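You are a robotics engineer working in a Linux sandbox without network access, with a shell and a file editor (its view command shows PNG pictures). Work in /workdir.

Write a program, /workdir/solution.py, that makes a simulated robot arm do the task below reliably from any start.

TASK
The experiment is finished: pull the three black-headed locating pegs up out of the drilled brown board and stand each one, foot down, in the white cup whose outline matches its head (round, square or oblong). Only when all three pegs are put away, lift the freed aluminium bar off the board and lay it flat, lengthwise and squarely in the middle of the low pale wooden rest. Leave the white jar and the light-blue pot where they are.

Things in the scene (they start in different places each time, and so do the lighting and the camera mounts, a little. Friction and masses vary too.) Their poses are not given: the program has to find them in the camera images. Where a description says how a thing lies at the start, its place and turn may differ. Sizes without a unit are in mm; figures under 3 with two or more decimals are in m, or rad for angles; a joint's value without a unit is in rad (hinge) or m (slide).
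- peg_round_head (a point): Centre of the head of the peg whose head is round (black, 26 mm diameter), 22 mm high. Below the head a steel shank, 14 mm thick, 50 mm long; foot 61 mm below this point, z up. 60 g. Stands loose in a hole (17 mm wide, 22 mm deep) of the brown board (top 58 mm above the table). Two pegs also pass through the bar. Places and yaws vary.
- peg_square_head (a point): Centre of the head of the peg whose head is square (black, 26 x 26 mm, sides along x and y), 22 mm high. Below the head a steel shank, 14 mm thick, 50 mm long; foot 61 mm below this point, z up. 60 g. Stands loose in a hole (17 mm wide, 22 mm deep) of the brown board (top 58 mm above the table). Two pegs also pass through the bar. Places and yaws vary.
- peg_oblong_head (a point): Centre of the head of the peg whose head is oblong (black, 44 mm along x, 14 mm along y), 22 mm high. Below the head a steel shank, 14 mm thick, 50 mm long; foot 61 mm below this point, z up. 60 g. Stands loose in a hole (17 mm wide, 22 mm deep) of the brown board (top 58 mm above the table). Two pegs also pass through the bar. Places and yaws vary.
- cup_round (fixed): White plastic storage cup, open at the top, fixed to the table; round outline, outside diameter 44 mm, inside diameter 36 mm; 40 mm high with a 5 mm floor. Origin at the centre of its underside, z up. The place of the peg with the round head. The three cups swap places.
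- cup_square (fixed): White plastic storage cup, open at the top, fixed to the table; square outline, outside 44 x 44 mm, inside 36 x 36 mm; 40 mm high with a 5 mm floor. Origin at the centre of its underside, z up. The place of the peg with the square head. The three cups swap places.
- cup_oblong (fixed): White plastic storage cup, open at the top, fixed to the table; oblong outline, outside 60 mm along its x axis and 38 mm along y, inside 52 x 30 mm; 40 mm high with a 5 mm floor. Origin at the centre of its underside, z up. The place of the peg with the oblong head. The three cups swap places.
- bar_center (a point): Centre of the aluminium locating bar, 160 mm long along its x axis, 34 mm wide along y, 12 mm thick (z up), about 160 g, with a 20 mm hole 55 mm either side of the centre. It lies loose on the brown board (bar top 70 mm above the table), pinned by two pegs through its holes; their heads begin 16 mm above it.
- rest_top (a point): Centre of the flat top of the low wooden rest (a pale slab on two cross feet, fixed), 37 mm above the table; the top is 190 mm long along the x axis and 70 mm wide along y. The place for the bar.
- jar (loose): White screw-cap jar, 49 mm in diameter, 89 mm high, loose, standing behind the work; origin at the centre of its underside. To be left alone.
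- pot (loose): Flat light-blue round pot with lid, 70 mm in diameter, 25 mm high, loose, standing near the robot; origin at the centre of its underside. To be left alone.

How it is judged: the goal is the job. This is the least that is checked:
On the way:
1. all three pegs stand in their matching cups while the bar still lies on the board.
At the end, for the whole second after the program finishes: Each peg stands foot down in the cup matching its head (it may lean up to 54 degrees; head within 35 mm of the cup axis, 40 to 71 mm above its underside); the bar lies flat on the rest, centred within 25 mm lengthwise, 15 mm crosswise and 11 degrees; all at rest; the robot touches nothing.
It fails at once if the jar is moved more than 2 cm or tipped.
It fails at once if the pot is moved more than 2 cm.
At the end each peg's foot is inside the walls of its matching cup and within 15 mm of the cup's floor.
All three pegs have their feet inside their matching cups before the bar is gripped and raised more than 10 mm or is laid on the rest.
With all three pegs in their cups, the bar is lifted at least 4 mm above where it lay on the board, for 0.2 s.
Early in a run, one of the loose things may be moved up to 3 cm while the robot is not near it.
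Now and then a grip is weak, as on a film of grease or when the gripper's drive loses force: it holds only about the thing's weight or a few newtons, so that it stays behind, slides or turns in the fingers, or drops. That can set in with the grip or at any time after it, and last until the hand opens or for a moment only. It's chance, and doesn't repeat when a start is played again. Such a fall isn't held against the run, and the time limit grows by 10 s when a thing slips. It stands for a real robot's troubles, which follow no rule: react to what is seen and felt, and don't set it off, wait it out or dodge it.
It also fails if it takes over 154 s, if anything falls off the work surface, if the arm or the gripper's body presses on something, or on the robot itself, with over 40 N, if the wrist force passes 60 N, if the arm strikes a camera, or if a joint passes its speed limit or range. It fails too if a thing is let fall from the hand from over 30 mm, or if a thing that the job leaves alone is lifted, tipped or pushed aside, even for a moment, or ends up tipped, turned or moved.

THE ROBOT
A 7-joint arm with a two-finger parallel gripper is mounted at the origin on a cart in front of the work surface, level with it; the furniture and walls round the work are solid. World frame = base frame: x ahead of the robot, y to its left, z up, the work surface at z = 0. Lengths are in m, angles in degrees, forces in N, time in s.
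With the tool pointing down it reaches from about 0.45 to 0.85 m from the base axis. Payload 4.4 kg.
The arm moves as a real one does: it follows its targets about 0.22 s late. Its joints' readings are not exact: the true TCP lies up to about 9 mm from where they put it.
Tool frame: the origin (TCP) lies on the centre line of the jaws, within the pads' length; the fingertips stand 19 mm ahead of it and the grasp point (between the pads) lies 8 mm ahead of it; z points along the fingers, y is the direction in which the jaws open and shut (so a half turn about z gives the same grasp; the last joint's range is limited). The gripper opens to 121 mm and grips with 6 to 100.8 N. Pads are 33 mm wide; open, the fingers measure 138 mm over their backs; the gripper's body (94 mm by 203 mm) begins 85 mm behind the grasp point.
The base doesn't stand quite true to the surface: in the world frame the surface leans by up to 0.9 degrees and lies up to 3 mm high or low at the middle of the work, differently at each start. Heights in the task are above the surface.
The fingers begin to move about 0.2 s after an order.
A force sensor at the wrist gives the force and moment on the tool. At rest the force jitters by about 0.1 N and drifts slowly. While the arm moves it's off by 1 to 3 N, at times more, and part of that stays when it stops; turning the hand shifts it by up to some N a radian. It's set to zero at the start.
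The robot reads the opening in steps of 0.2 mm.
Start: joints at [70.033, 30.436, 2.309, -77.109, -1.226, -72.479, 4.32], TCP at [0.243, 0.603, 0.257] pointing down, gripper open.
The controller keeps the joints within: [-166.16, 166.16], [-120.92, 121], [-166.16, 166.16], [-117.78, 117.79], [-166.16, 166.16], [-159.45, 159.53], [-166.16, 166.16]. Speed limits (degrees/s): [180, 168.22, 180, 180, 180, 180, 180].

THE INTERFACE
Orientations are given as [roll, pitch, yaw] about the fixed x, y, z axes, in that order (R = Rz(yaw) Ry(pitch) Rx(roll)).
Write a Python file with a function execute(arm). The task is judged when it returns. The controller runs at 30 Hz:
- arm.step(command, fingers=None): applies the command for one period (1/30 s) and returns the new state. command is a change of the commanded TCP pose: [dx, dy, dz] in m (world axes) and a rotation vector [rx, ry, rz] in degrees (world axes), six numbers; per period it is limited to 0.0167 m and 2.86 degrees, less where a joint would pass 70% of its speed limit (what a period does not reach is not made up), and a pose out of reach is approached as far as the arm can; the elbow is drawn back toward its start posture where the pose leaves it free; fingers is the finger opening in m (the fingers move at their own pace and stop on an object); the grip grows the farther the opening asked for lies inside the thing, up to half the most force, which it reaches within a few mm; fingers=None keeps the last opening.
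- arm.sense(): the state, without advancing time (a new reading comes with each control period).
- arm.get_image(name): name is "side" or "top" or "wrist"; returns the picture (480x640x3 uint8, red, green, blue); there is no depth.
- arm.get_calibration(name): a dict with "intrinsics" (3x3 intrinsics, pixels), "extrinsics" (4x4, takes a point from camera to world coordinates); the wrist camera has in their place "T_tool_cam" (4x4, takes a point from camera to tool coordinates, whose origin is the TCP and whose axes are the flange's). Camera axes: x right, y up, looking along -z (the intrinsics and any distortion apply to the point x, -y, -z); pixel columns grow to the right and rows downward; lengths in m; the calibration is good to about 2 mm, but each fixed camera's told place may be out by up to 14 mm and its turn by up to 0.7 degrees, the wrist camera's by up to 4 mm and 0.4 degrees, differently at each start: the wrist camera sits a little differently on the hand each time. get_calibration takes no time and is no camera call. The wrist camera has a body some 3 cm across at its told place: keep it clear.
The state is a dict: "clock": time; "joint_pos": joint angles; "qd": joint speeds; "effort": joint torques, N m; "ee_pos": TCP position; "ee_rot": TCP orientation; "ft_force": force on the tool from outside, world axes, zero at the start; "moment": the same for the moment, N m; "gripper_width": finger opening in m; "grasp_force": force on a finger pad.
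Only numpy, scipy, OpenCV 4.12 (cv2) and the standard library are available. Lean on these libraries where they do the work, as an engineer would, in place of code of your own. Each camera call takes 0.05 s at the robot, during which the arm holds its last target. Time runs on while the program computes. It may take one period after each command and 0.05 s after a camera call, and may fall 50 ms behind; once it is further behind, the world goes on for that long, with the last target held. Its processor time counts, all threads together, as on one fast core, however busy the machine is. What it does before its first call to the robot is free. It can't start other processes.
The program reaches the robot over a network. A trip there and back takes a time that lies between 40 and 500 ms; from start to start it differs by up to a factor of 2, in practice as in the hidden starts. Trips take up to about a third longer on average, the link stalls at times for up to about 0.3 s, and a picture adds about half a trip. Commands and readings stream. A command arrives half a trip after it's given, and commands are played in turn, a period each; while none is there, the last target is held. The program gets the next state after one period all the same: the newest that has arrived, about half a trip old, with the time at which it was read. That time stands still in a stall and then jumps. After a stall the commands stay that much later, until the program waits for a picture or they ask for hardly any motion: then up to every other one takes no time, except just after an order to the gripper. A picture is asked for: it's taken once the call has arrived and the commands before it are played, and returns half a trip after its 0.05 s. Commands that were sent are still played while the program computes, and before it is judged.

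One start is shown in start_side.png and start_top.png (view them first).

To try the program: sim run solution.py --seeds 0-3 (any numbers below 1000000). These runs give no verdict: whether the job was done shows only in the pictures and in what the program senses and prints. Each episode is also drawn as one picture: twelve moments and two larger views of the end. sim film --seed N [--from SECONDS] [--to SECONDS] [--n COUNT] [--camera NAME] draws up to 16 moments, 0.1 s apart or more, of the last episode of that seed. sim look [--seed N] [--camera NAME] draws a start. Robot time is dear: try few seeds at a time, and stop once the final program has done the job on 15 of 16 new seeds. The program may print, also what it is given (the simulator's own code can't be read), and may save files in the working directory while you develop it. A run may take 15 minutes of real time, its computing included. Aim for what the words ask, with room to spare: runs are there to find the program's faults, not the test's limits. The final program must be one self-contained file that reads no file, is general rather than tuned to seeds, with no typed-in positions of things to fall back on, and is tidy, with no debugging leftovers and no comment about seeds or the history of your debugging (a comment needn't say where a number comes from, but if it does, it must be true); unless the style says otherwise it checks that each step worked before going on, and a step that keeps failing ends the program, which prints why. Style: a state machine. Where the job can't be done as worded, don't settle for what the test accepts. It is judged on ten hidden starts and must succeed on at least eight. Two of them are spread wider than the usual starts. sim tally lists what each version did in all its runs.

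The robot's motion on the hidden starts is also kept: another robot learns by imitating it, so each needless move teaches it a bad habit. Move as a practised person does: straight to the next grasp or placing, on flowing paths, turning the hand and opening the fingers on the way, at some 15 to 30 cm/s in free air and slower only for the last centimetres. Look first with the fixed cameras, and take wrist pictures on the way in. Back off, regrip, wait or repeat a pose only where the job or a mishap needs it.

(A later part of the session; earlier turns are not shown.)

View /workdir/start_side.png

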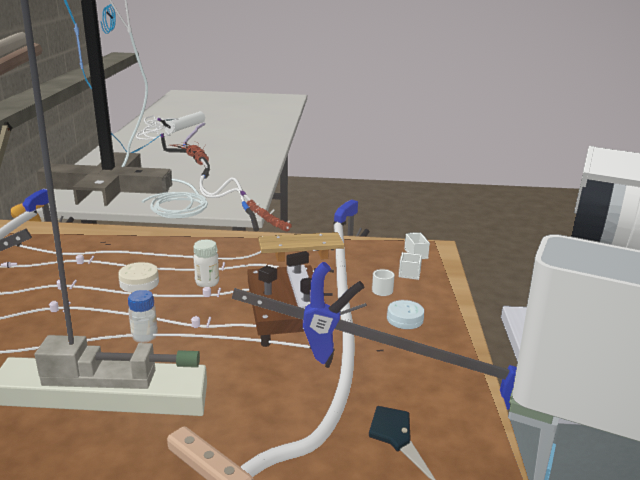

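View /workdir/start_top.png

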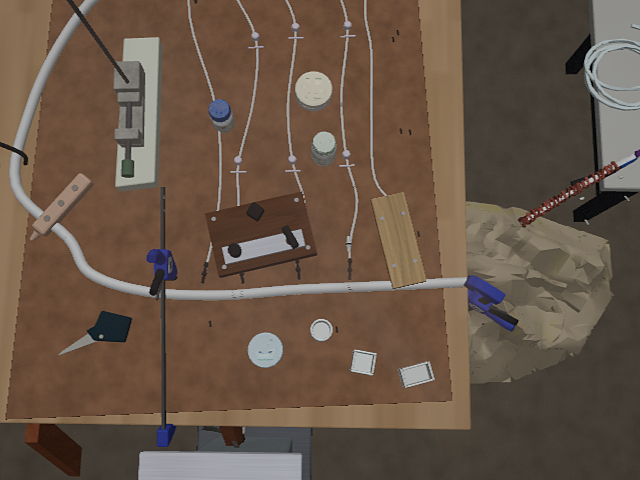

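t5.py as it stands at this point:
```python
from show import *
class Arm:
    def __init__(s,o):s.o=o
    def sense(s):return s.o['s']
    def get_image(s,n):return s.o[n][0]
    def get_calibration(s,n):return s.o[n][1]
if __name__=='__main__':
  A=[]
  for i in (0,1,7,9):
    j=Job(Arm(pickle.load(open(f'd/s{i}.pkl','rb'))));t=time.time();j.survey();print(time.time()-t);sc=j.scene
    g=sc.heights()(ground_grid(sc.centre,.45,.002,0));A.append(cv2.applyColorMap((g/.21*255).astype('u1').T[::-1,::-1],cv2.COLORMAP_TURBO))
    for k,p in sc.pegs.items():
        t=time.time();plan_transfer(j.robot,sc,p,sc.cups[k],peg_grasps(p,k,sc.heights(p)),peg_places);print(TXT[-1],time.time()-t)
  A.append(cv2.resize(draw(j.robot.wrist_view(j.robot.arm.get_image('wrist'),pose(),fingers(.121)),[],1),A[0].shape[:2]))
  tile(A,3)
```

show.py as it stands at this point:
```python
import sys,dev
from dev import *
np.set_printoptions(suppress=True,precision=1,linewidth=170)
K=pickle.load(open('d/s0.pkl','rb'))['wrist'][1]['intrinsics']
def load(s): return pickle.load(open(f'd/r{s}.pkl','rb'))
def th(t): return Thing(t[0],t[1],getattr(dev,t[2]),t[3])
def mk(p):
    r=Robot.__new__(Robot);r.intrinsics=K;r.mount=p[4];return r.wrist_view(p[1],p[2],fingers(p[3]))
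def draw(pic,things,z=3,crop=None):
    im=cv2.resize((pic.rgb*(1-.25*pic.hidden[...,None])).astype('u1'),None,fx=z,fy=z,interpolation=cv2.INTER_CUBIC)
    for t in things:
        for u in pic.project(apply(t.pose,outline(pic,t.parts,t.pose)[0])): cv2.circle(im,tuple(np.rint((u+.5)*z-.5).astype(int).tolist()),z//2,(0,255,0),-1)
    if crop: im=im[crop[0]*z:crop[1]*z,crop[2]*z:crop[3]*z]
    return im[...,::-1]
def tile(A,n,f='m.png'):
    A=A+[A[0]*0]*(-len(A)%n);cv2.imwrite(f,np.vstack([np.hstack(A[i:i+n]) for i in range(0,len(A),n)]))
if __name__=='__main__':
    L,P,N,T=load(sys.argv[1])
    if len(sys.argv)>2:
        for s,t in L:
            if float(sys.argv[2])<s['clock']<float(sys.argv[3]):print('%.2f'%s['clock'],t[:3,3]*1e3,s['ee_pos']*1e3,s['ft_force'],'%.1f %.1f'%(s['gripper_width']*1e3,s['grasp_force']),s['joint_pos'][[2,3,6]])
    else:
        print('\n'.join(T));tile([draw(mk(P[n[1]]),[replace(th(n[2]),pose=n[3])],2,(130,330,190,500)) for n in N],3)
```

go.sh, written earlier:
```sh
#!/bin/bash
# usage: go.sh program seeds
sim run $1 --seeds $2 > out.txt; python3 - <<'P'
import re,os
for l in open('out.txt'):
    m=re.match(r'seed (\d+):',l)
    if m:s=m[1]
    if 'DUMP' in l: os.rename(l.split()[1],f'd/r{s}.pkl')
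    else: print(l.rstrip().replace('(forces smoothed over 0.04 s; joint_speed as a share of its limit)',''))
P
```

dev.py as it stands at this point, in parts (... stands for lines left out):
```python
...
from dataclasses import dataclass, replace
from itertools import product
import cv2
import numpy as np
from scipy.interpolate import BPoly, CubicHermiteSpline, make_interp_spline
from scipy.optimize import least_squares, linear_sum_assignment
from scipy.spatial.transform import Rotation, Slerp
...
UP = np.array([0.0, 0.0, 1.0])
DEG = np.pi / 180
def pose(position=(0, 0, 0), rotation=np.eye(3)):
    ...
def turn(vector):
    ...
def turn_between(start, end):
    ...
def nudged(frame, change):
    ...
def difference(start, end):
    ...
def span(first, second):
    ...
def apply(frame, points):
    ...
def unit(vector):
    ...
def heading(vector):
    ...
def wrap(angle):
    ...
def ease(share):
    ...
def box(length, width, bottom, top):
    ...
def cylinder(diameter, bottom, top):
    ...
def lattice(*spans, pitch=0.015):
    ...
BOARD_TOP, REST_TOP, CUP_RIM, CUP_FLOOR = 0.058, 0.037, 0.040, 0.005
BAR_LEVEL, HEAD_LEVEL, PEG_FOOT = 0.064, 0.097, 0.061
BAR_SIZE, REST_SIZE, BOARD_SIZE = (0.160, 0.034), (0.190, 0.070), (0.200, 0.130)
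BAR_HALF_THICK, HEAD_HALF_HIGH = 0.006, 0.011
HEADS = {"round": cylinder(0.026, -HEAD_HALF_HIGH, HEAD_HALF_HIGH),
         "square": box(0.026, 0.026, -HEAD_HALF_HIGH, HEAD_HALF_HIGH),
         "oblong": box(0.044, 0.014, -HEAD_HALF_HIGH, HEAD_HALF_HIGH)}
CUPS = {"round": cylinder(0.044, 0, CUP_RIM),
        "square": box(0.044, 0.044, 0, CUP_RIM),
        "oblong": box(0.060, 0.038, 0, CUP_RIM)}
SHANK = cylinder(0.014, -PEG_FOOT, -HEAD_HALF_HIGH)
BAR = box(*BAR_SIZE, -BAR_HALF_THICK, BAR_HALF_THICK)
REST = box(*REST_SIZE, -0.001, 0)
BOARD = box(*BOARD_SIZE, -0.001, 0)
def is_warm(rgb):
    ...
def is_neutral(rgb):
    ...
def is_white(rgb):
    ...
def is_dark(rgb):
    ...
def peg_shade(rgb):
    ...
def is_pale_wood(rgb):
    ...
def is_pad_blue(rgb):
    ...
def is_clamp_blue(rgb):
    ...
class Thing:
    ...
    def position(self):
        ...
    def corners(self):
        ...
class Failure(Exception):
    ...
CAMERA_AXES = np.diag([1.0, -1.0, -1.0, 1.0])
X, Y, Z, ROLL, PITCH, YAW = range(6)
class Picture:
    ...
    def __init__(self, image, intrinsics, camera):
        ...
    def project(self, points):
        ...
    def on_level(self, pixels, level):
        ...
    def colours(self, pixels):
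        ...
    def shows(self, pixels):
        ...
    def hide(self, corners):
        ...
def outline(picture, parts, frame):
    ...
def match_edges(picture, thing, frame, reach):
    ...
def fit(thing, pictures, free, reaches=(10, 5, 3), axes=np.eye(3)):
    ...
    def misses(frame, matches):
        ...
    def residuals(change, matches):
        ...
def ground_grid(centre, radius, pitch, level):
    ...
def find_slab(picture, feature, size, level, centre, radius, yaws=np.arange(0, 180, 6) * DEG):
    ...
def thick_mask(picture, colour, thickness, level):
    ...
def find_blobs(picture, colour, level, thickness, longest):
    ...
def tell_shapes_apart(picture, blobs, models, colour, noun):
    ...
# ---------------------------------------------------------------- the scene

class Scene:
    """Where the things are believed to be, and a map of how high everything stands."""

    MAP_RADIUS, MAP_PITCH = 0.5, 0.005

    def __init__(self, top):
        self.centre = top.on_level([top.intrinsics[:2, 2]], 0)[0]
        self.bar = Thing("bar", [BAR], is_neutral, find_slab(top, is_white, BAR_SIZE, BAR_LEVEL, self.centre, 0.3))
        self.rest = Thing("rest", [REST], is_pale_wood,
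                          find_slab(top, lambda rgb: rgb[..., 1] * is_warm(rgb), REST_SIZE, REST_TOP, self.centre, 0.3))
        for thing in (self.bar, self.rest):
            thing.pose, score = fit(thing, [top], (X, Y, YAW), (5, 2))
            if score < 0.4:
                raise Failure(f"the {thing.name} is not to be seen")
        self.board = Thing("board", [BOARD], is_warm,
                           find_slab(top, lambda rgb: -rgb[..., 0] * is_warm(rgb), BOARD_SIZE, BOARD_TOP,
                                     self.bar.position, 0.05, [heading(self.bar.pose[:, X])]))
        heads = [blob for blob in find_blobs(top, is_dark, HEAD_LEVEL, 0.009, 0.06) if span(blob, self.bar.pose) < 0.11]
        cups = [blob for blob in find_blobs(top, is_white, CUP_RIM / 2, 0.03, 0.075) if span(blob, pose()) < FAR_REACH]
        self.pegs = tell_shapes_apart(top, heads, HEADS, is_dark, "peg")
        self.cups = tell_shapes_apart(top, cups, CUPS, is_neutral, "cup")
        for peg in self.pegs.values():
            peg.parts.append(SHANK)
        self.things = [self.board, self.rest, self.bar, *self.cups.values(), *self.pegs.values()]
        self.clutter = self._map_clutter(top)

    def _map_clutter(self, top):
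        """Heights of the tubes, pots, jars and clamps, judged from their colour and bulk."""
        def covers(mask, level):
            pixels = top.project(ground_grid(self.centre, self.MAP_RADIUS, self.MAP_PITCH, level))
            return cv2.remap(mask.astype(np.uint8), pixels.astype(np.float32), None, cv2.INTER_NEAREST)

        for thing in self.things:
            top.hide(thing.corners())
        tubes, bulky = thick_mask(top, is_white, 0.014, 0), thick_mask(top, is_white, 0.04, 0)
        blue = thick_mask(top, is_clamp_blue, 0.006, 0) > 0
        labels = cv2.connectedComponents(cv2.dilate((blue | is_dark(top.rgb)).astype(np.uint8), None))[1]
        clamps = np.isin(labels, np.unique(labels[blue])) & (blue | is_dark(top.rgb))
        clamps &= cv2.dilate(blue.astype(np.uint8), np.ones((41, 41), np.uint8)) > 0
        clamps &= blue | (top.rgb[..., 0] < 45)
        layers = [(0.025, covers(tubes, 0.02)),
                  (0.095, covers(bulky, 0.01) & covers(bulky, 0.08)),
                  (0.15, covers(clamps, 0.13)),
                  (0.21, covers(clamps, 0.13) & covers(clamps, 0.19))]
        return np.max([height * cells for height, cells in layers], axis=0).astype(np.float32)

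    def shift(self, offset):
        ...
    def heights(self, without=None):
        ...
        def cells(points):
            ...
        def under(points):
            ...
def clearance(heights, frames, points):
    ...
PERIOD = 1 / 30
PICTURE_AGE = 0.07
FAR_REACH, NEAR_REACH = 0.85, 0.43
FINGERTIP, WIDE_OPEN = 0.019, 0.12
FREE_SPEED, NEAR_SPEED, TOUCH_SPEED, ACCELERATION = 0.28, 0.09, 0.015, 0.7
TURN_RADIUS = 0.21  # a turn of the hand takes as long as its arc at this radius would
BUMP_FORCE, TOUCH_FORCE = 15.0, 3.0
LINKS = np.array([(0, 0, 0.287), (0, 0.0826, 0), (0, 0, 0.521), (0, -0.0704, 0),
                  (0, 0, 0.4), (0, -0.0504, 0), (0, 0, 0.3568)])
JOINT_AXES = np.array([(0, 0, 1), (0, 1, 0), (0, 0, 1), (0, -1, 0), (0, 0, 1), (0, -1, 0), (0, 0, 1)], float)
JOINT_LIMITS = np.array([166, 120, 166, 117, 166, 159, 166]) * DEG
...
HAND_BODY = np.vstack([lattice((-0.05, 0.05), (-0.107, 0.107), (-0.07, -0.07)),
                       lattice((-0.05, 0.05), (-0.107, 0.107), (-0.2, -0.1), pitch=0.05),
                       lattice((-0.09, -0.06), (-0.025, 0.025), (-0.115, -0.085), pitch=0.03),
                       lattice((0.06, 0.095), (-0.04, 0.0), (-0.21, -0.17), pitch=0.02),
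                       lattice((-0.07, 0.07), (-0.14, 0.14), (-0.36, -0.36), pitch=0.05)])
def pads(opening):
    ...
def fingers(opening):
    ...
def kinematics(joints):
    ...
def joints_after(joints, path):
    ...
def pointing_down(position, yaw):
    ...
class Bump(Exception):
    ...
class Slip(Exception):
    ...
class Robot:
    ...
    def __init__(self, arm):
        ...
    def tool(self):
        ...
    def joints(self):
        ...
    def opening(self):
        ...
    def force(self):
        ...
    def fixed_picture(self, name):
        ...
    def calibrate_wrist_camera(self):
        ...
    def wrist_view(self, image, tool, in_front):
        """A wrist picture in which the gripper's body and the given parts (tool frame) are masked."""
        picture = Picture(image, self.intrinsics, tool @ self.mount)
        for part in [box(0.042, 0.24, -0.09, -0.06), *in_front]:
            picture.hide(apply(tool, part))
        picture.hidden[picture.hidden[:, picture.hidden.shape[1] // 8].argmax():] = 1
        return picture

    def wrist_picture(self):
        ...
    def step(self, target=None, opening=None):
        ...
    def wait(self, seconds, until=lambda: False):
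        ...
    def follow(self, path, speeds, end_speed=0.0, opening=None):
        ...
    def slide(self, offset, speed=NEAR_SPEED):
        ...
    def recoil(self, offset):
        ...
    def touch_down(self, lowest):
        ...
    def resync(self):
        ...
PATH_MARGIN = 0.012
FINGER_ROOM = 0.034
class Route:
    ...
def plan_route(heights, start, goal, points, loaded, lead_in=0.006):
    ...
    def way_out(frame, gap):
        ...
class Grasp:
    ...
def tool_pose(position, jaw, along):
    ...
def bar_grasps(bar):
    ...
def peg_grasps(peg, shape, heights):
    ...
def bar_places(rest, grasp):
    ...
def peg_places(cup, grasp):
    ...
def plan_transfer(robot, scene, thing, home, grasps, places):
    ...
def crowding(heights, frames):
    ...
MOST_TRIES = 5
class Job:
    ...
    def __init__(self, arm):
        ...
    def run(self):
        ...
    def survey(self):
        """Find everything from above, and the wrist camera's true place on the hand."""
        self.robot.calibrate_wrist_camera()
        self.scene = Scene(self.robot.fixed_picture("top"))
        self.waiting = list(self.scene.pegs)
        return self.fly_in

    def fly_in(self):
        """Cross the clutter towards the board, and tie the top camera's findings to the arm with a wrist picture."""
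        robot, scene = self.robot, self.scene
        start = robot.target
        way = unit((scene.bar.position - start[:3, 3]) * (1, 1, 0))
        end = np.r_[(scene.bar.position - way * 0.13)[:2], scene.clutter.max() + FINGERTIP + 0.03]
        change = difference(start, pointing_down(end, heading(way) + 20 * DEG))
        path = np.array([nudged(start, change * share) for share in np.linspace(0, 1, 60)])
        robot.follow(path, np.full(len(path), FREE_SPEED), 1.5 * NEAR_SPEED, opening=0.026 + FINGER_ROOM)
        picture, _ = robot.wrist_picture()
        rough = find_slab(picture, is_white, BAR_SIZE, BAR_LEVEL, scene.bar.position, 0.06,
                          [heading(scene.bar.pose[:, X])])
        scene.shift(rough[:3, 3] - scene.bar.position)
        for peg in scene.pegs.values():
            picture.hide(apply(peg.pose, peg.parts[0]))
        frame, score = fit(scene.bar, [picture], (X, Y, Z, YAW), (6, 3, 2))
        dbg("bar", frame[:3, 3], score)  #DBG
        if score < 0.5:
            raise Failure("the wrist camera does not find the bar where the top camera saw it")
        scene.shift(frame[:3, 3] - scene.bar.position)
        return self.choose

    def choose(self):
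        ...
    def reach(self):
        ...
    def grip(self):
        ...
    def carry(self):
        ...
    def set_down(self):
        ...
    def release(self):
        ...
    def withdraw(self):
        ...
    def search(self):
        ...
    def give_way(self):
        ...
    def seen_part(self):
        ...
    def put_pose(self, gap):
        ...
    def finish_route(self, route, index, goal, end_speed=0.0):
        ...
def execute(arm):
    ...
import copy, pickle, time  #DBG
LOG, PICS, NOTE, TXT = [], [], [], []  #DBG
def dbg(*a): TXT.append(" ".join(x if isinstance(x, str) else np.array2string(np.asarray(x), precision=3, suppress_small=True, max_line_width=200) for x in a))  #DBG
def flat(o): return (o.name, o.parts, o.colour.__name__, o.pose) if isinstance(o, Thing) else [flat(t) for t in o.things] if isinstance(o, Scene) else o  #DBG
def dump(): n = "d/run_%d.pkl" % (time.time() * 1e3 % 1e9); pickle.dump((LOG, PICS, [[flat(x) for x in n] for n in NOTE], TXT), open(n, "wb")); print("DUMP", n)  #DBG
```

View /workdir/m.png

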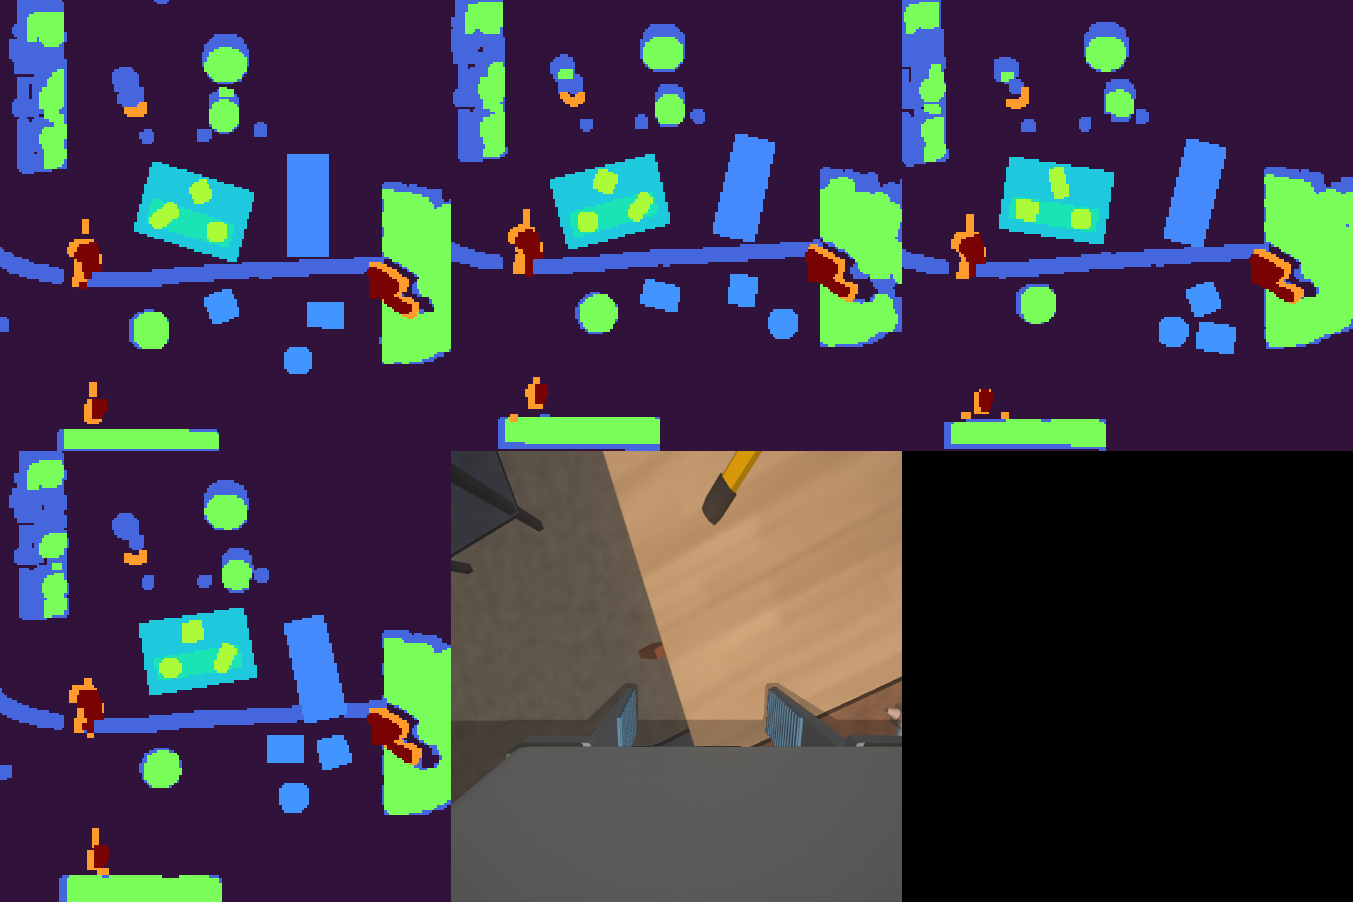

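```bash
cd /workdir; cat > ed.py <<'E'
class Ed:
    def __init__(s,f='dev.py'):s.f=f;s.s=open(f).read()
    def r(s,a,b):
        assert s.s.count(a)==1,(s.s.count(a),a);s.s=s.s.replace(a,b)
    def between(s,a,b,new):
        i=s.s.index(a);j=s.s.index(b,i);s.s=s.s[:i]+new+s.s[j:]
    def save(s,f=None):open(f or s.f,'w').write(s.s)
E
python3 - <<'E'
from ed import *
e=Ed()
e.r("def __init__(self, top):","def __init__(self, top, side):")
e.r("self._map_clutter(top)","self._map_clutter(top, side)")
e.r('Scene(self.robot.fixed_picture("top"))','Scene(self.robot.fixed_picture("top"), self.robot.fixed_picture("side"))')
e.between("    def _map_clutter","    def shift",'''    def _map_clutter(self, top, side):
        """Heights of the tubes, pots, jars and clamps, judged from their colour and bulk.

        A clamp is a blue patch with the slim dark parts joined to it; the side camera tells if it stands tall.
        """
        def covers(mask, level, picture=top):
            pixels = picture.project(ground_grid(self.centre, self.MAP_RADIUS, self.MAP_PITCH, level))
            return cv2.remap(mask.astype(np.uint8), pixels.astype(np.float32), None, cv2.INTER_NEAREST) > 0

        for thing in self.things:
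            top.hide(thing.corners())
        tubes, bulky = thick_mask(top, is_white, 0.014, 0), thick_mask(top, is_white, 0.04, 0)
        blue = is_clamp_blue(top.rgb)
        floor = cv2.dilate(thick_mask(top, is_dark, 0.04, 0), None, iterations=3) > 0
        clamps = blue | (thick_mask(top, is_dark, 0.004, 0) > 0) & ~floor
        raised = covers(clamps, 0.13)
        labels = cv2.connectedComponents(cv2.dilate(raised.astype(np.uint8), None))[1]
        blue_from_side = cv2.dilate(is_clamp_blue(side.rgb).astype(np.uint8), None, iterations=12)
        tall = raised & np.isin(labels, labels[covers(blue, 0.16) & covers(blue_from_side, 0.16, side)])
        layers = [(0.025, covers(tubes, 0.02)), (0.06, covers(blue, 0.04)),
                  (0.095, covers(bulky, 0.01) & covers(bulky, 0.08)),
                  (0.15, tall), (0.21, tall & covers(clamps, 0.19))]
        return np.max([height * cells for height, cells in layers], axis=0).astype(np.float32)

''')
e.r("for part in [box(0.042, 0.24, -0.09, -0.06), *in_front]:","for part in in_front:")
e.r("picture.hidden[picture.hidden[:, picture.hidden.shape[1] // 8].argmax():] = 1","picture.hidden[int(picture.project(apply(tool, BODY_EDGE))[0, 1]):] = 1")
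e.r("\n\n\ndef pads(","\nBODY_EDGE = np.array([(0.0355, 0, -0.109)])  # the wrist camera sees nothing but the body below this point\n\n\ndef pads(")
e.r("scene.clutter.max() + FINGERTIP + 0.03]","max(start[Z, 3], scene.clutter.max() + 0.05)]")
e.save()
E
python3 t5.py; cp m.png m2.png; time ./go.sh dev.py 0; python3 show.py 0
```

View /workdir/m.png

View /workdir/m2.png

```text
0.4621739387512207
plan round peg 1.02 0.026 89.299 103.713 0. 0. 0. 0. 0.1179051399230957
plan square peg 0.442 0.026 113.901 111.482 0. 0. 0. 0. 0.034360647201538086
plan oblong peg 1.236 0.014 -53.126 -63.327 0. 0. 0. 0. 0.07121014595031738
0.4171721935272217
plan round peg 1.168 0.026 -59.509 -62.631 0. 0. 0. 0. 0.10669326782226562
plan square peg 1.573 0.026 -110.981 -111.605 0. 0. 0. 0. 0.09644603729248047
plan oblong peg 0.929 0.014 143.307 136.654 0. 2.176 0. 0. 0.03395199775695801
0.3529951572418213
plan round peg 0.827 0.026 123.654 118.361 0. 0. 0. 0. 0.06906795501708984
plan square peg 1.242 0.026 -5.898 -40.099 0. 0. 0. 0. 0.062380075454711914
plan oblong peg 1.901 0.014 13.469 -68.146 0. 0. 0. 0. 0.044121742248535156
0.36635589599609375
plan round peg 0.798 0.026 120.026 119.365 0. 0. 0. 0. 0.0857686996459961
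plan square peg 1.371 0.026 -82.71 -85.87 0. 0. 0. 0. 0.0709991455078125
plan oblong peg 2.205 0.014 -25.934 -105.25 0. 0. 0. 0. 0.040925025939941406
seed 0: stopped at 23.25 s: the force at the wrist passed 60 N (23.25 s, 0.2 s of it while the program computed)
  peaks : {'wrist_N': 60.4, 'joint_speed': 0.42}
  printed:
seed 0 drawn, picture: /workdir/pics/film_14_0.png
1 run
== survey 0.
pads [-2.546  1.487 -0.533] 0.937
== fly_in 0.
pic 3.167 3.3
bar [ 0.56  -0.106  0.064] 0.97
== choose 3.3
== reach 3.3
plan round peg 0.499 0.026 -90.57 -85.004 0. 0.118 0. 0.
pic 4.467 4.608
aim [   2.956    3.054    0.       0.       0.    -454.764] 0.899 [ 0.543 -0.159  0.097]
== grip 5.242
grip True 0.025 50.426 [ 0.047 -1.793 -0.328]
sync [ 0.106  0.209  0.327 -0.764  0.601 -0.119]
inhand [0.208 0.103 2.327]
== carry 5.775
pic 7.475 7.608
home [ 3.627  7.594 -7.232  0.     0.    88.698] 0.97 [ 0.289 -0.313 -0.007]
== set_down 8.442
touch True [ 0.157 -0.432  5.476] [-0.666 -0.148 36.688]
== release 8.808
pic 9.175 9.317
left [  -0.789    1.425    0.       0.      -0.    -217.451] 0.717
sync [-0.102  0.508  0.048 -0.729 -0.097  0.021]
== choose 9.317
== reach 9.317
plan square peg 0.665 0.026 -155.937 -158.493 0. 0.553 0. 0.
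pic 11.417 11.6
aim [ 0.366  2.669  0.     0.     0.    37.419] 0.559 [ 0.622 -0.125  0.097]
== grip 12.233
grip True 0.026 50.389 [-0.695 -1.187 -0.422]
sync [ 0.168  0.127  0.53  -0.35   0.817 -0.213]
inhand [ 0.205 -0.04   2.53 ]
== carry 12.767
pic 14.1 14.233
home [ 1.551  2.511 -3.034  0.     0.    11.582] 0.95 [ 0.394 -0.164 -0.003]
== set_down 15.033
touch True [0.438 0.049 2.958] [-4.28   3.861 38.906]
== release 15.533
pic 15.892 16.033
left [ 4.123  1.583  0.    -0.    -0.    11.204] 0.802
sync [-0.083  0.316 -0.002 -0.371  0.395 -0.032]
== choose 16.033
== reach 16.033
plan oblong peg 1.097 0.014 -53.105 -63.279 0. 0. 0. 0.
pic 18.1 18.292
aim [0.704 3.791 0.    0.    0.    3.135] 0.822 [ 0.576 -0.053  0.097]
== grip 18.925
grip True 0.014 50.263 [ 0.381 -0.811  2.313]
sync [ 0.362  0.27   0.891 -0.692 -0.982  0.029]
inhand [-0.006  0.453  2.891]
== carry 19.458
pic 21.425 21.567
home [ 2.472  4.703 -6.342  0.     0.    -4.915] 0.979 [ 0.379 -0.37  -0.006]
== set_down 22.4
touch True [0.153 0.242 4.058] [-1.306  2.449 31.094]
== release 23.

real	1m4.636s
user	0m0.081s
sys	0m0.011s
```

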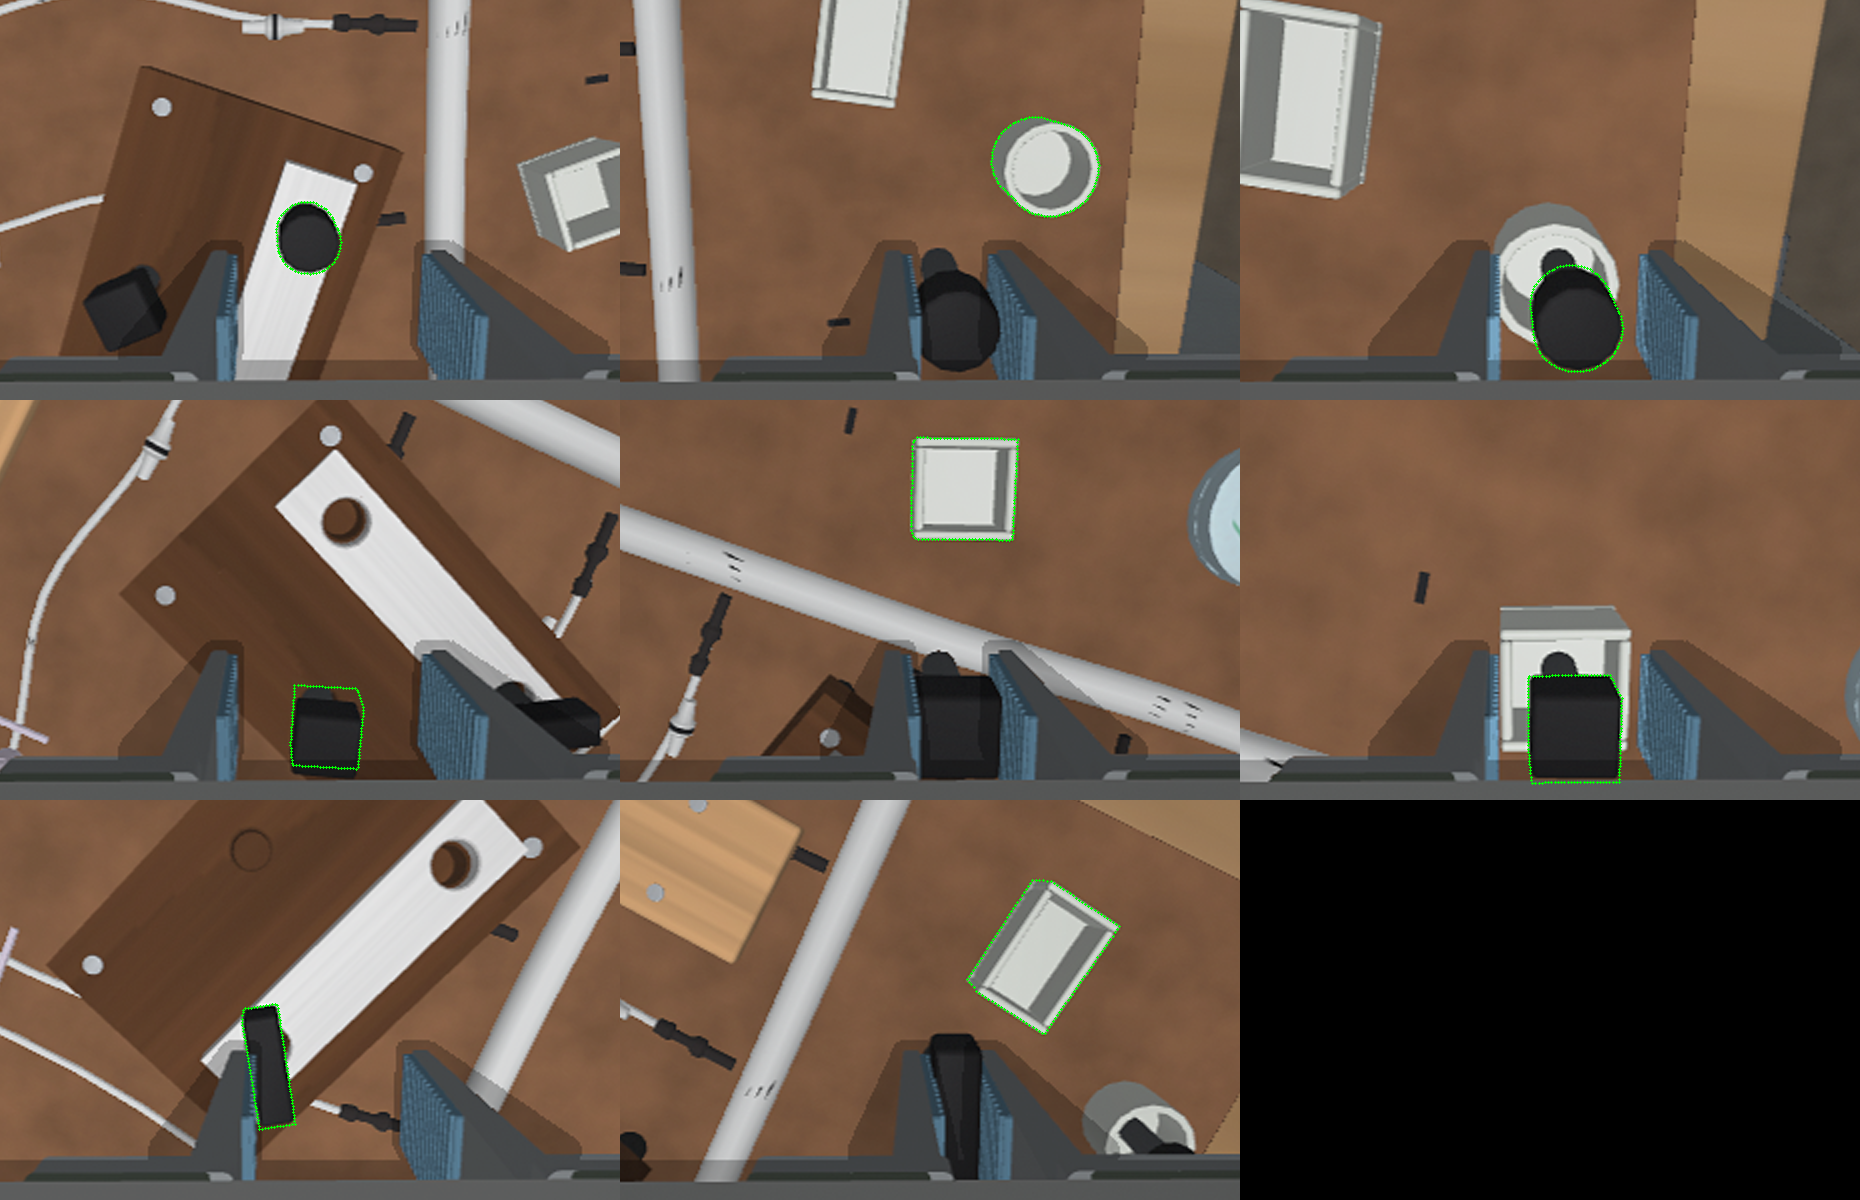

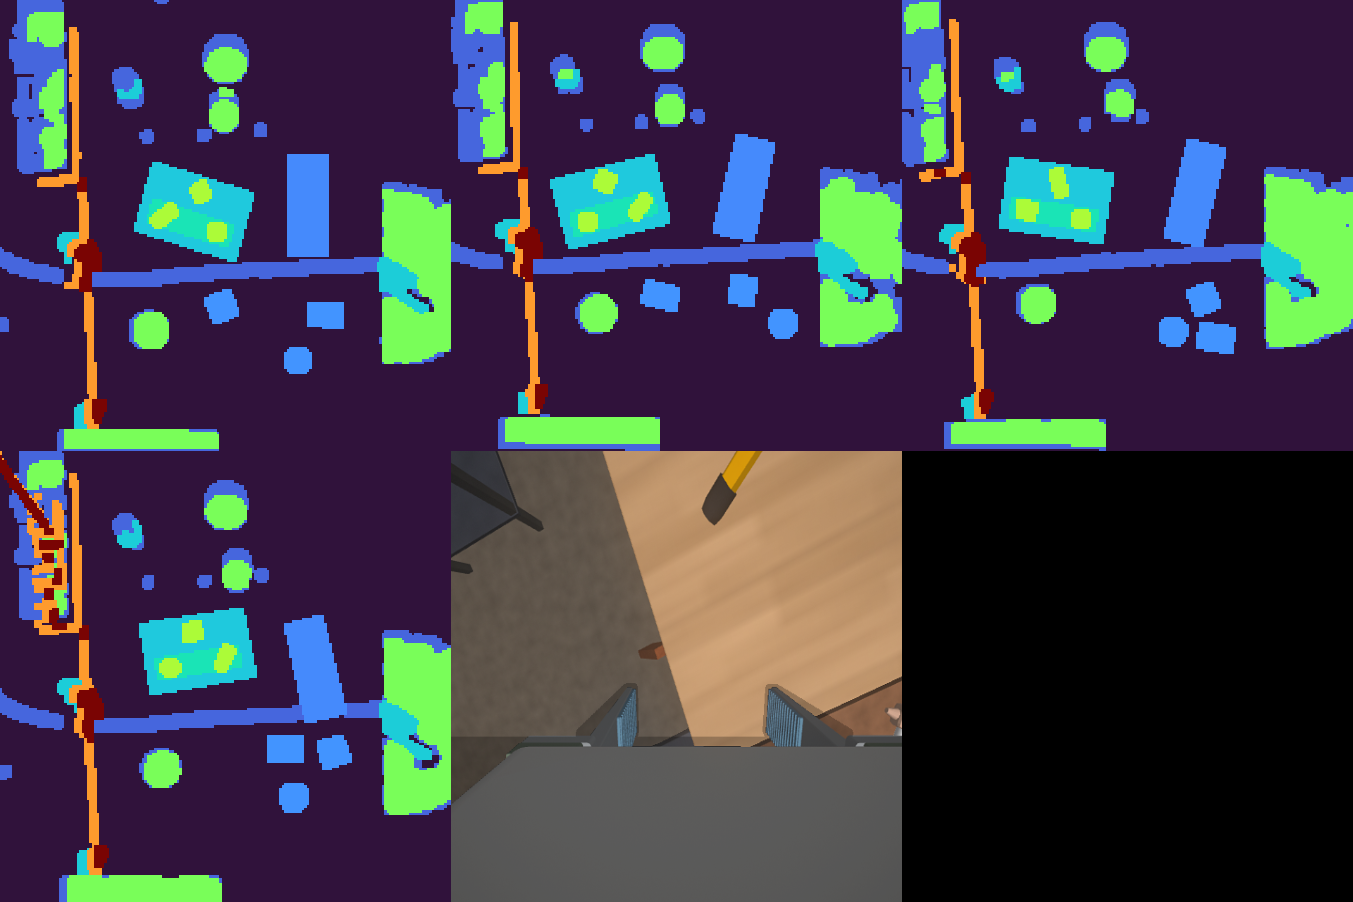

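```bash
cd /workdir; python3 show.py 0 5.1 6.7; echo; python3 show.py 0 8.2 9.4;echo; python3 show.py 0 22.3 23.4
```

```text
5.11 [ 546.1 -155.8  105.3] [ 546.2 -155.5  128.9] [-0.9 -1.7 -0.6] 60.1 0.0 [-21.6 -94.8  65.1]
5.14 [ 546.1 -155.8  102.9] [ 546.3 -155.4  125.8] [-1.1 -2.1 -1.6] 60.1 0.0 [-21.3 -94.9  65.2]
5.17 [ 546.1 -155.8  101.6] [ 546.3 -155.4  122.8] [-0.5 -2.7 -0.4] 60.1 0.0 [-21.1 -95.1  65.3]
5.21 [ 546.1 -155.8  100.4] [ 546.3 -155.4  119.8] [ 0.  -2.2 -0.4] 60.1 0.0 [-20.8 -95.3  65.3]
5.24 [ 546.1 -155.8   99.1] [ 546.3 -155.4  116.9] [ 0.2 -2.2 -0.2] 60.1 0.0 [-20.5 -95.5  65.4]
5.28 [ 546.1 -155.8   99.1] [ 546.3 -155.4  114. ] [-0.1 -2.1 -0.5] 60.1 0.0 [-20.3 -95.7  65.4]
5.30 [ 546.1 -155.8   99.1] [ 546.2 -155.4  112. ] [ 0.6 -1.6 -1. ] 60.1 0.0 [-20.1 -95.8  65.5]
5.34 [ 546.1 -155.8   99.1] [ 546.2 -155.4  108.9] [-0.2 -1.5 -0.2] 60.1 0.0 [-19.7 -96.   65.6]
5.37 [ 546.1 -155.8   99.1] [ 546.1 -155.5  107.3] [-0.1 -1.6 -0.2] 60.1 0.0 [-19.6 -96.1  65.6]
5.41 [ 546.1 -155.8   99.1] [ 546.  -155.5  104.9] [-0.4 -1.2 -1.1] 60.1 0.0 [-19.3 -96.3  65.7]
5.44 [ 546.1 -155.8   99.1] [ 546.  -155.5  103.5] [-0.4 -1.9 -0.3] 60.1 0.0 [-19.  -96.4  65.8]
5.47 [ 546.1 -155.8   99.1] [ 546.  -155.5  102.4] [-0.3 -1.6 -0.4] 60.1 0.0 [-18.8 -96.5  65.9]
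5.51 [ 546.1 -155.8   99.1] [ 546.  -155.5  101.6] [-0.2 -1.9  0.1] 59.7 0.0 [-18.6 -96.6  66. ]
5.54 [ 546.1 -155.8   99.1] [ 546.1 -155.6  100.9] [ 0.  -1.8 -0.4] 57.3 0.0 [-18.4 -96.7  66.1]
5.57 [ 546.1 -155.8   99.1] [ 546.1 -155.6  100.4] [-0.3 -1.9 -0.2] 54.4 0.0 [-18.3 -96.7  66.2]
5.61 [ 546.1 -155.8   99.1] [ 546.1 -155.6   99.9] [-0.1 -1.3 -0.1] 48.6 0.0 [-18.1 -96.8  66.4]
5.64 [ 546.1 -155.8   99.1] [ 546.1 -155.6   99.6] [-0.3 -1.5 -0.3] 43.5 0.0 [-17.9 -96.8  66.5]
5.67 [ 546.1 -155.8   99.1] [ 546.1 -155.6   99.5] [ 0.2 -1.6 -0.1] 38.0 0.0 [-17.7 -96.9  66.6]
5.71 [ 546.1 -155.8   99.1] [ 546.2 -155.6   99.4] [ 0.  -1.9 -0.1] 32.8 0.0 [-17.6 -96.9  66.7]
5.74 [ 546.1 -155.8   99.1] [ 546.2 -155.6   99.4] [ 0.2 -1.7  0. ] 27.3 0.0 [-17.4 -97.   66.8]
5.78 [ 546.1 -155.8   99.1] [ 546.2 -155.5   99.4] [ 0.  -1.8 -0.3] 24.9 50.4 [-17.2 -97.   66.9]
5.81 [ 546.1 -155.8  100.3] [ 546.2 -155.5   99.4] [ 0.  -1.3 -0.8] 24.9 50.4 [-17.1 -97.1  67. ]
5.84 [ 546.1 -155.8  101.4] [ 546.3 -155.5   99.4] [ 0.2 -1.7 -0.7] 24.9 50.4 [-16.9 -97.1  67.1]
5.88 [ 546.1 -155.8  102.8] [ 546.3 -155.5   99.4] [-0.  -1.7 -0.6] 24.9 50.4 [-16.7 -97.2  67.3]
5.91 [ 546.1 -155.8  105.5] [ 546.3 -155.5   99.4] [ 0.  -1.5 -0.9] 24.9 50.4 [-16.6 -97.2  67.4]
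5.93 [ 546.1 -155.8  108.5] [ 546.3 -155.4   99.5] [ 0.1 -1.3 -1. ] 24.9 50.4 [-16.5 -97.2  67.5]
5.97 [ 546.1 -155.8  111.5] [ 546.3 -155.4   99.8] [-0.1 -1.6 -0.7] 25.1 28.0 [-16.3 -97.3  67.6]
6.00 [ 546.1 -155.8  114.5] [ 546.4 -155.5  100.2] [ 0.3 -1.1 -0.9] 25.3 25.9 [-16.2 -97.3  67.7]
6.04 [ 546.1 -155.8  117.6] [ 546.6 -155.6  101.1] [ 0.7 -1.8 -1. ] 25.3 25.1 [-16.  -97.3  67.8]
6.08 [ 546.1 -155.8  120.6] [ 546.3 -155.5  102.2] [ 0.2 -1.2 -1.2] 25.3 24.9 [-15.9 -97.3  68. ]
6.11 [ 546.1 -155.8  123.6] [ 545.8 -155.4  103.6] [-0.3 -1.4 -1.4] 25.3 24.9 [-15.8 -97.3  68.1]
6.14 [ 546.1 -155.8  126.7] [ 545.5 -155.3  105.5] [-0.6 -1.4 -1.1] 25.3 24.9 [-15.7 -97.2  68.3]
6.17 [ 546.1 -155.8  129.7] [ 545.4 -155.3  107.8] [-0.6 -1.7 -0.5] 25.3 24.9 [-15.6 -97.1  68.4]
6.21 [ 546.1 -155.8  132.7] [ 545.6 -155.4  110.3] [-0.6 -2.1 -1. ] 25.3 24.9 [-15.5 -97.   68.6]
6.23 [ 546.1 -155.8  135.8] [ 545.7 -155.4  112.4] [-0.8 -2.  -0.9] 25.3 24.9 [-15.4 -97.   68.7]
6.28 [ 546.1 -155.8  139.1] [ 546.  -155.4  115.9] [-0.6 -1.5 -0.7] 25.3 24.9 [-15.3 -96.8  68.9]
6.31 [ 545.3 -156.2  142.5] [ 546.1 -155.5  118.9] [-0.8 -2.  -0.9] 25.3 24.9 [-15.2 -96.7  69. ]
6.34 [ 543.4 -157.5  145.3] [ 546.3 -155.5  121.9] [-0.2 -1.8 -0.7] 25.3 24.9 [-15.1 -96.6  69.2]
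6.38 [ 540.5 -159.3  147.8] [ 546.4 -155.5  124.8] [ 0.5 -1.6 -1.1] 25.3 24.9 [-15.  -96.4  69.3]
6.41 [ 536.6 -161.8  150. ] [ 546.4 -155.4  127.8] [-0.1 -1.6 -0.9] 25.3 24.9 [-14.9 -96.3  69.5]
6.44 [ 531.9 -164.7  152.1] [ 546.3 -155.5  130.8] [-0.1 -1.2 -1.3] 25.3 24.9 [-14.8 -96.2  69.6]
6.47 [ 526.5 -168.2  154. ] [ 546.1 -155.6  133.1] [-0.3 -1.5 -0.5] 25.3 24.9 [-14.7 -96.1  69.7]
6.51 [ 520.4 -172.   155.7] [ 545.3 -156.   136.7] [-0.5 -1.4 -0.8] 25.3 24.9 [-14.6 -96.1  69.8]
6.54 [ 513.5 -176.4  157.2] [ 544.2 -156.8  139.6] [ 0.2 -1.4 -0.7] 25.3 24.9 [-14.6 -96.1  69.8]
6.57 [ 506.  -181.1  158.6] [ 543.2 -157.7  141.7] [ 0.4 -1.6 -0.8] 25.3 24.9 [-14.5 -96.1  69.7]
6.61 [ 498.2 -186.   159.8] [ 540.4 -159.8  145.1] [ 1.1 -0.8 -0.7] 25.3 24.9 [-14.4 -96.3  69.5]
6.64 [ 490.4 -191.   160.7] [ 537.1 -161.9  147.5] [ 1.6 -1.  -0.1] 25.3 24.9 [-14.4 -96.6  69.2]
6.67 [ 482.5 -196.   161.5] [ 532.9 -164.5  149.6] [ 1.2 -1.  -0. ] 25.3 24.9 [-14.4 -97.   68.8]

8.21 [ 289.1 -312.9   82.8] [ 291.7 -311.7  108.8] [-1.6 -1.2 -0.3] 25.3 24.9 [ -21.2 -116.7   29.7]
8.24 [ 289.1 -312.9   79.8] [ 291.  -311.9  105.3] [-0.3 -1.7 -0.5] 25.3 24.9 [ -21.6 -116.8   29. ]
8.28 [ 289.1 -312.9   76.9] [ 290.5 -312.1  101.9] [ 0.1 -1.5 -0.7] 25.3 24.9 [ -22.  -116.9   28.4]
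8.31 [ 289.1 -312.9   73.9] [ 290.2 -312.2   98.7] [-0.5 -1.9 -0.7] 25.3 24.9 [ -22.3 -117.    27.7]
8.34 [ 289.1 -312.9   71.2] [ 290.  -312.2   95.5] [-0.5 -2.1  0.2] 25.3 24.9 [ -22.7 -117.    27. ]
8.38 [ 289.1 -312.9   69. ] [ 289.8 -312.3   92.4] [-0.5 -2.3 -0.9] 25.3 24.9 [ -23.  -117.1   26.4]
8.41 [ 289.1 -312.9   67.6] [ 289.7 -312.3   89.4] [-0.2 -1.8 -0.4] 25.3 24.9 [ -23.4 -117.1   25.7]
8.44 [ 289.1 -312.9   66.2] [ 289.6 -312.3   86.4] [-0.6 -1.9 -0.7] 25.3 24.9 [ -23.7 -117.2   25.1]
8.47 [ 289.1 -312.9   65.7] [ 289.5 -312.4   83.4] [-0.4 -1.9 -0.4] 25.3 24.9 [ -24.  -117.2   24.5]
8.51 [ 289.1 -312.9   65.2] [ 289.4 -312.4   80.5] [-0.1 -0.4 -1. ] 25.3 24.9 [ -24.3 -117.3   23.9]
8.54 [ 289.1 -312.9   64.7] [ 289.3 -312.4   77.8] [ 0.1 -1.3 -1.1] 25.3 24.9 [ -24.6 -117.3   23.3]
8.57 [ 289.1 -312.9   64.2] [ 289.2 -312.4   75.4] [ 0.  -2.  -1.7] 25.3 24.9 [ -24.8 -117.3   22.8]
8.61 [ 289.1 -312.9   63.7] [ 289.1 -312.4   73.2] [-0.2 -2.3 -1.8] 25.3 24.9 [ -25.  -117.3   22.3]
8.64 [ 289.1 -312.9   63.2] [ 289.  -312.4   71.4] [-0.3 -2.3 -1.1] 25.3 24.9 [ -25.2 -117.3   22. ]
8.68 [ 289.1 -312.9   62.7] [ 289.  -312.4   69.8] [ 0.1 -1.9 -1.4] 25.3 24.9 [ -25.4 -117.4   21.6]
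8.71 [ 289.1 -312.9   62.2] [ 289.  -312.5   68.6] [ 0.  -2.  -0.6] 25.3 24.9 [ -25.5 -117.4   21.3]
8.74 [ 289.1 -312.9   61.7] [ 289.1 -312.5   67.6] [ 0.1 -1.5  1.7] 25.3 24.9 [ -25.6 -117.4   21.1]
8.77 [ 289.1 -312.9   61.2] [ 289.2 -312.6   67. ] [ 0.2 -0.3 11.3] 24.9 50.6 [ -25.7 -117.4   20.9]
8.81 [ 289.1 -312.9   67. ] [ 289.2 -313.3   66.7] [-0.7 -0.1 36.7] 24.9 50.4 [ -25.8 -117.3   20.7]
8.84 [ 289.1 -312.9   67. ] [ 289.3 -314.    66.6] [-1.5  0.4 37.9] 24.9 50.4 [ -26.  -117.3   20.5]
8.88 [ 289.1 -312.9   67. ] [ 289.3 -314.4   66.5] [-1.9  0.6 43.8] 24.9 50.4 [ -26.1 -117.3   20.3]
8.91 [ 289.1 -312.9   67. ] [ 289.4 -314.8   66.5] [-1.7  0.2 41.2] 24.9 50.4 [ -26.2 -117.2   20.2]
8.94 [ 289.1 -312.9   67. ] [ 289.4 -314.9   66.6] [-1.6  0.5 30.5] 24.9 50.4 [ -26.3 -117.2   20.2]
8.97 [ 289.1 -312.9   67. ] [ 289.3 -314.7   66.7] [-1.2 -0.1 21.2] 24.9 50.4 [ -26.3 -117.2   20.1]
9.01 [ 289.1 -312.9   67. ] [ 289.3 -314.3   66.8] [-1.3 -0.3 13.2] 24.9 50.4 [ -26.4 -117.2   20.1]
9.04 [ 289.1 -312.9   67. ] [ 289.3 -313.9   66.9] [-1.3 -1.2  7. ] 24.9 50.4 [ -26.5 -117.2   20.1]
9.07 [ 289.1 -312.9   67. ] [ 289.3 -313.6   66.9] [-0.6 -1.4  3.9] 25.1 17.2 [ -26.5 -117.2   20.1]
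9.11 [ 289.1 -312.9   67. ] [ 289.4 -313.4   67. ] [-0.5 -1.8 -0.3] 27.5 0.0 [ -26.5 -117.2   20.1]
9.13 [ 289.1 -312.9   67. ] [ 289.4 -313.2   67. ] [ 0.1 -1.8  0.1] 30.4 0.0 [ -26.5 -117.2   20.1]
9.18 [ 289.1 -312.9   67. ] [ 289.3 -312.9   67. ] [ 0.  -1.6  0.2] 36.2 0.0 [ -26.6 -117.2   20.1]
9.35 [ 289.1 -312.9   68.1] [ 289.  -312.4   67.1] [ 0.2 -1.7  0.1] 57.5 0.0 [ -26.6 -117.2   20.1]
9.38 [ 289.1 -312.9   69.1] [ 289.  -312.5   67.1] [ 0.2 -1.4 -0.1] 58.2 0.0 [ -26.6 -117.2   20.1]

22.37 [ 379.1 -370.4   69. ] [ 379.4 -369.3   92.2] [ 0.2 -0.2 -1.2] 13.8 50.3 [  -6.5 -106.    18.7]
22.40 [ 379.1 -370.4   67.6] [ 379.4 -369.4   90.9] [-0.  -0.9 -1.2] 13.8 50.3 [  -6.5 -106.1   18.7]
22.43 [ 379.1 -370.4   67.1] [ 379.4 -369.5   90. ] [ 0.5 -0.8 -0.8] 13.8 50.3 [  -6.5 -106.1   18.7]
22.47 [ 379.1 -370.4   66.6] [ 379.5 -369.6   89.3] [-0.1 -1.1 -0.7] 13.8 50.3 [  -6.5 -106.2   18.6]
22.50 [ 379.1 -370.4   66.1] [ 379.6 -369.9   88.5] [ 0.3 -1.3  0. ] 13.8 50.3 [  -6.5 -106.2   18.6]
22.53 [ 379.1 -370.4   65.6] [ 379.8 -370.1   87.4] [ 0.4 -1.3  0.1] 13.8 50.3 [  -6.5 -106.3   18.6]
22.57 [ 379.1 -370.4   65.1] [ 380.  -370.3   86. ] [ 0.3 -1.6  0.5] 13.8 50.3 [  -6.4 -106.3   18.6]
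22.60 [ 379.1 -370.4   64.6] [ 380.  -370.4   84.2] [-0.4 -1.2  0.4] 13.8 50.3 [  -6.4 -106.4   18.5]
22.63 [ 379.1 -370.4   64.1] [ 380.  -370.4   82. ] [-0.2 -1.9 -0.2] 13.8 50.3 [  -6.4 -106.5   18.5]
22.67 [ 379.1 -370.4   63.6] [ 379.9 -370.3   79.7] [ 0.3 -1.6 -0.5] 13.8 50.3 [  -6.4 -106.6   18.5]
22.69 [ 379.1 -370.4   63.1] [ 379.8 -370.2   78. ] [ 0.2 -1.5 -0.2] 13.8 50.3 [  -6.3 -106.7   18.5]
22.73 [ 379.1 -370.4   62.6] [ 379.6 -370.1   75.7] [-0.1 -1.6 -0.6] 13.8 50.3 [  -6.3 -106.8   18.5]
22.77 [ 379.1 -370.4   62.1] [ 379.4 -369.9   73.2] [ 0.  -1.3 -0.3] 13.8 50.3 [  -6.3 -106.9   18.4]
22.80 [ 379.1 -370.4   61.6] [ 379.3 -369.8   71.6] [ 0.3 -0.8 -1.2] 13.8 50.3 [  -6.2 -106.9   18.4]
22.83 [ 379.1 -370.4   61.1] [ 379.2 -369.8   70.2] [ 0.6 -0.8 -0.9] 13.8 50.3 [  -6.2 -107.    18.4]
22.86 [ 379.1 -370.4   60.6] [ 379.1 -369.9   69.4] [ 0.8 -0.9 -1.1] 13.8 50.3 [  -6.2 -107.    18.4]
22.90 [ 379.1 -370.4   60.1] [ 379.2 -369.9   68.2] [ 0.3 -1.  -0.6] 13.8 50.3 [  -6.2 -107.1   18.4]
22.93 [ 379.1 -370.4   59.6] [ 379.2 -370.    67.5] [-0.  -0.8 -0.7] 13.8 50.3 [  -6.2 -107.1   18.4]
22.97 [ 379.1 -370.4   59.1] [ 379.2 -370.1   66.8] [-0.2 -1.1  5.9] 13.8 50.2 [  -6.2 -107.1   18.4]
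23.00 [ 379.1 -370.4   66.8] [ 379.2 -370.2   66.7] [-1.3  2.4 31.1] 13.8 50.2 [  -6.2 -107.1   18.4]
23.03 [ 379.1 -370.4   66.8] [ 379.2 -370.2   66.7] [-1.7  3.6 30.4] 13.8 50.2 [  -6.2 -107.1   18.4]
23.07 [ 379.1 -370.4   66.8] [ 379.3 -370.3   66.7] [-2.9  4.7 32.3] 13.8 50.2 [  -6.2 -107.1   18.4]
23.10 [ 379.1 -370.4   66.8] [ 379.3 -370.3   66.6] [-3.5  6.3 38.1] 13.8 50.2 [  -6.2 -107.1   18.4]
23.13 [ 379.1 -370.4   66.8] [ 379.4 -370.5   66.6] [-4.3  5.1 42.7] 13.8 50.2 [  -6.2 -107.1   18.4]
23.17 [ 379.1 -370.4   66.8] [ 379.4 -370.6   66.5] [-5.1  8.  52. ] 13.8 50.2 [  -6.2 -107.1   18.3]
23.20 [ 379.1 -370.4   66.8] [ 379.5 -370.9   66.5] [-6.5  8.2 57. ] 13.8 50.2 [  -6.2 -107.1   18.3]
```

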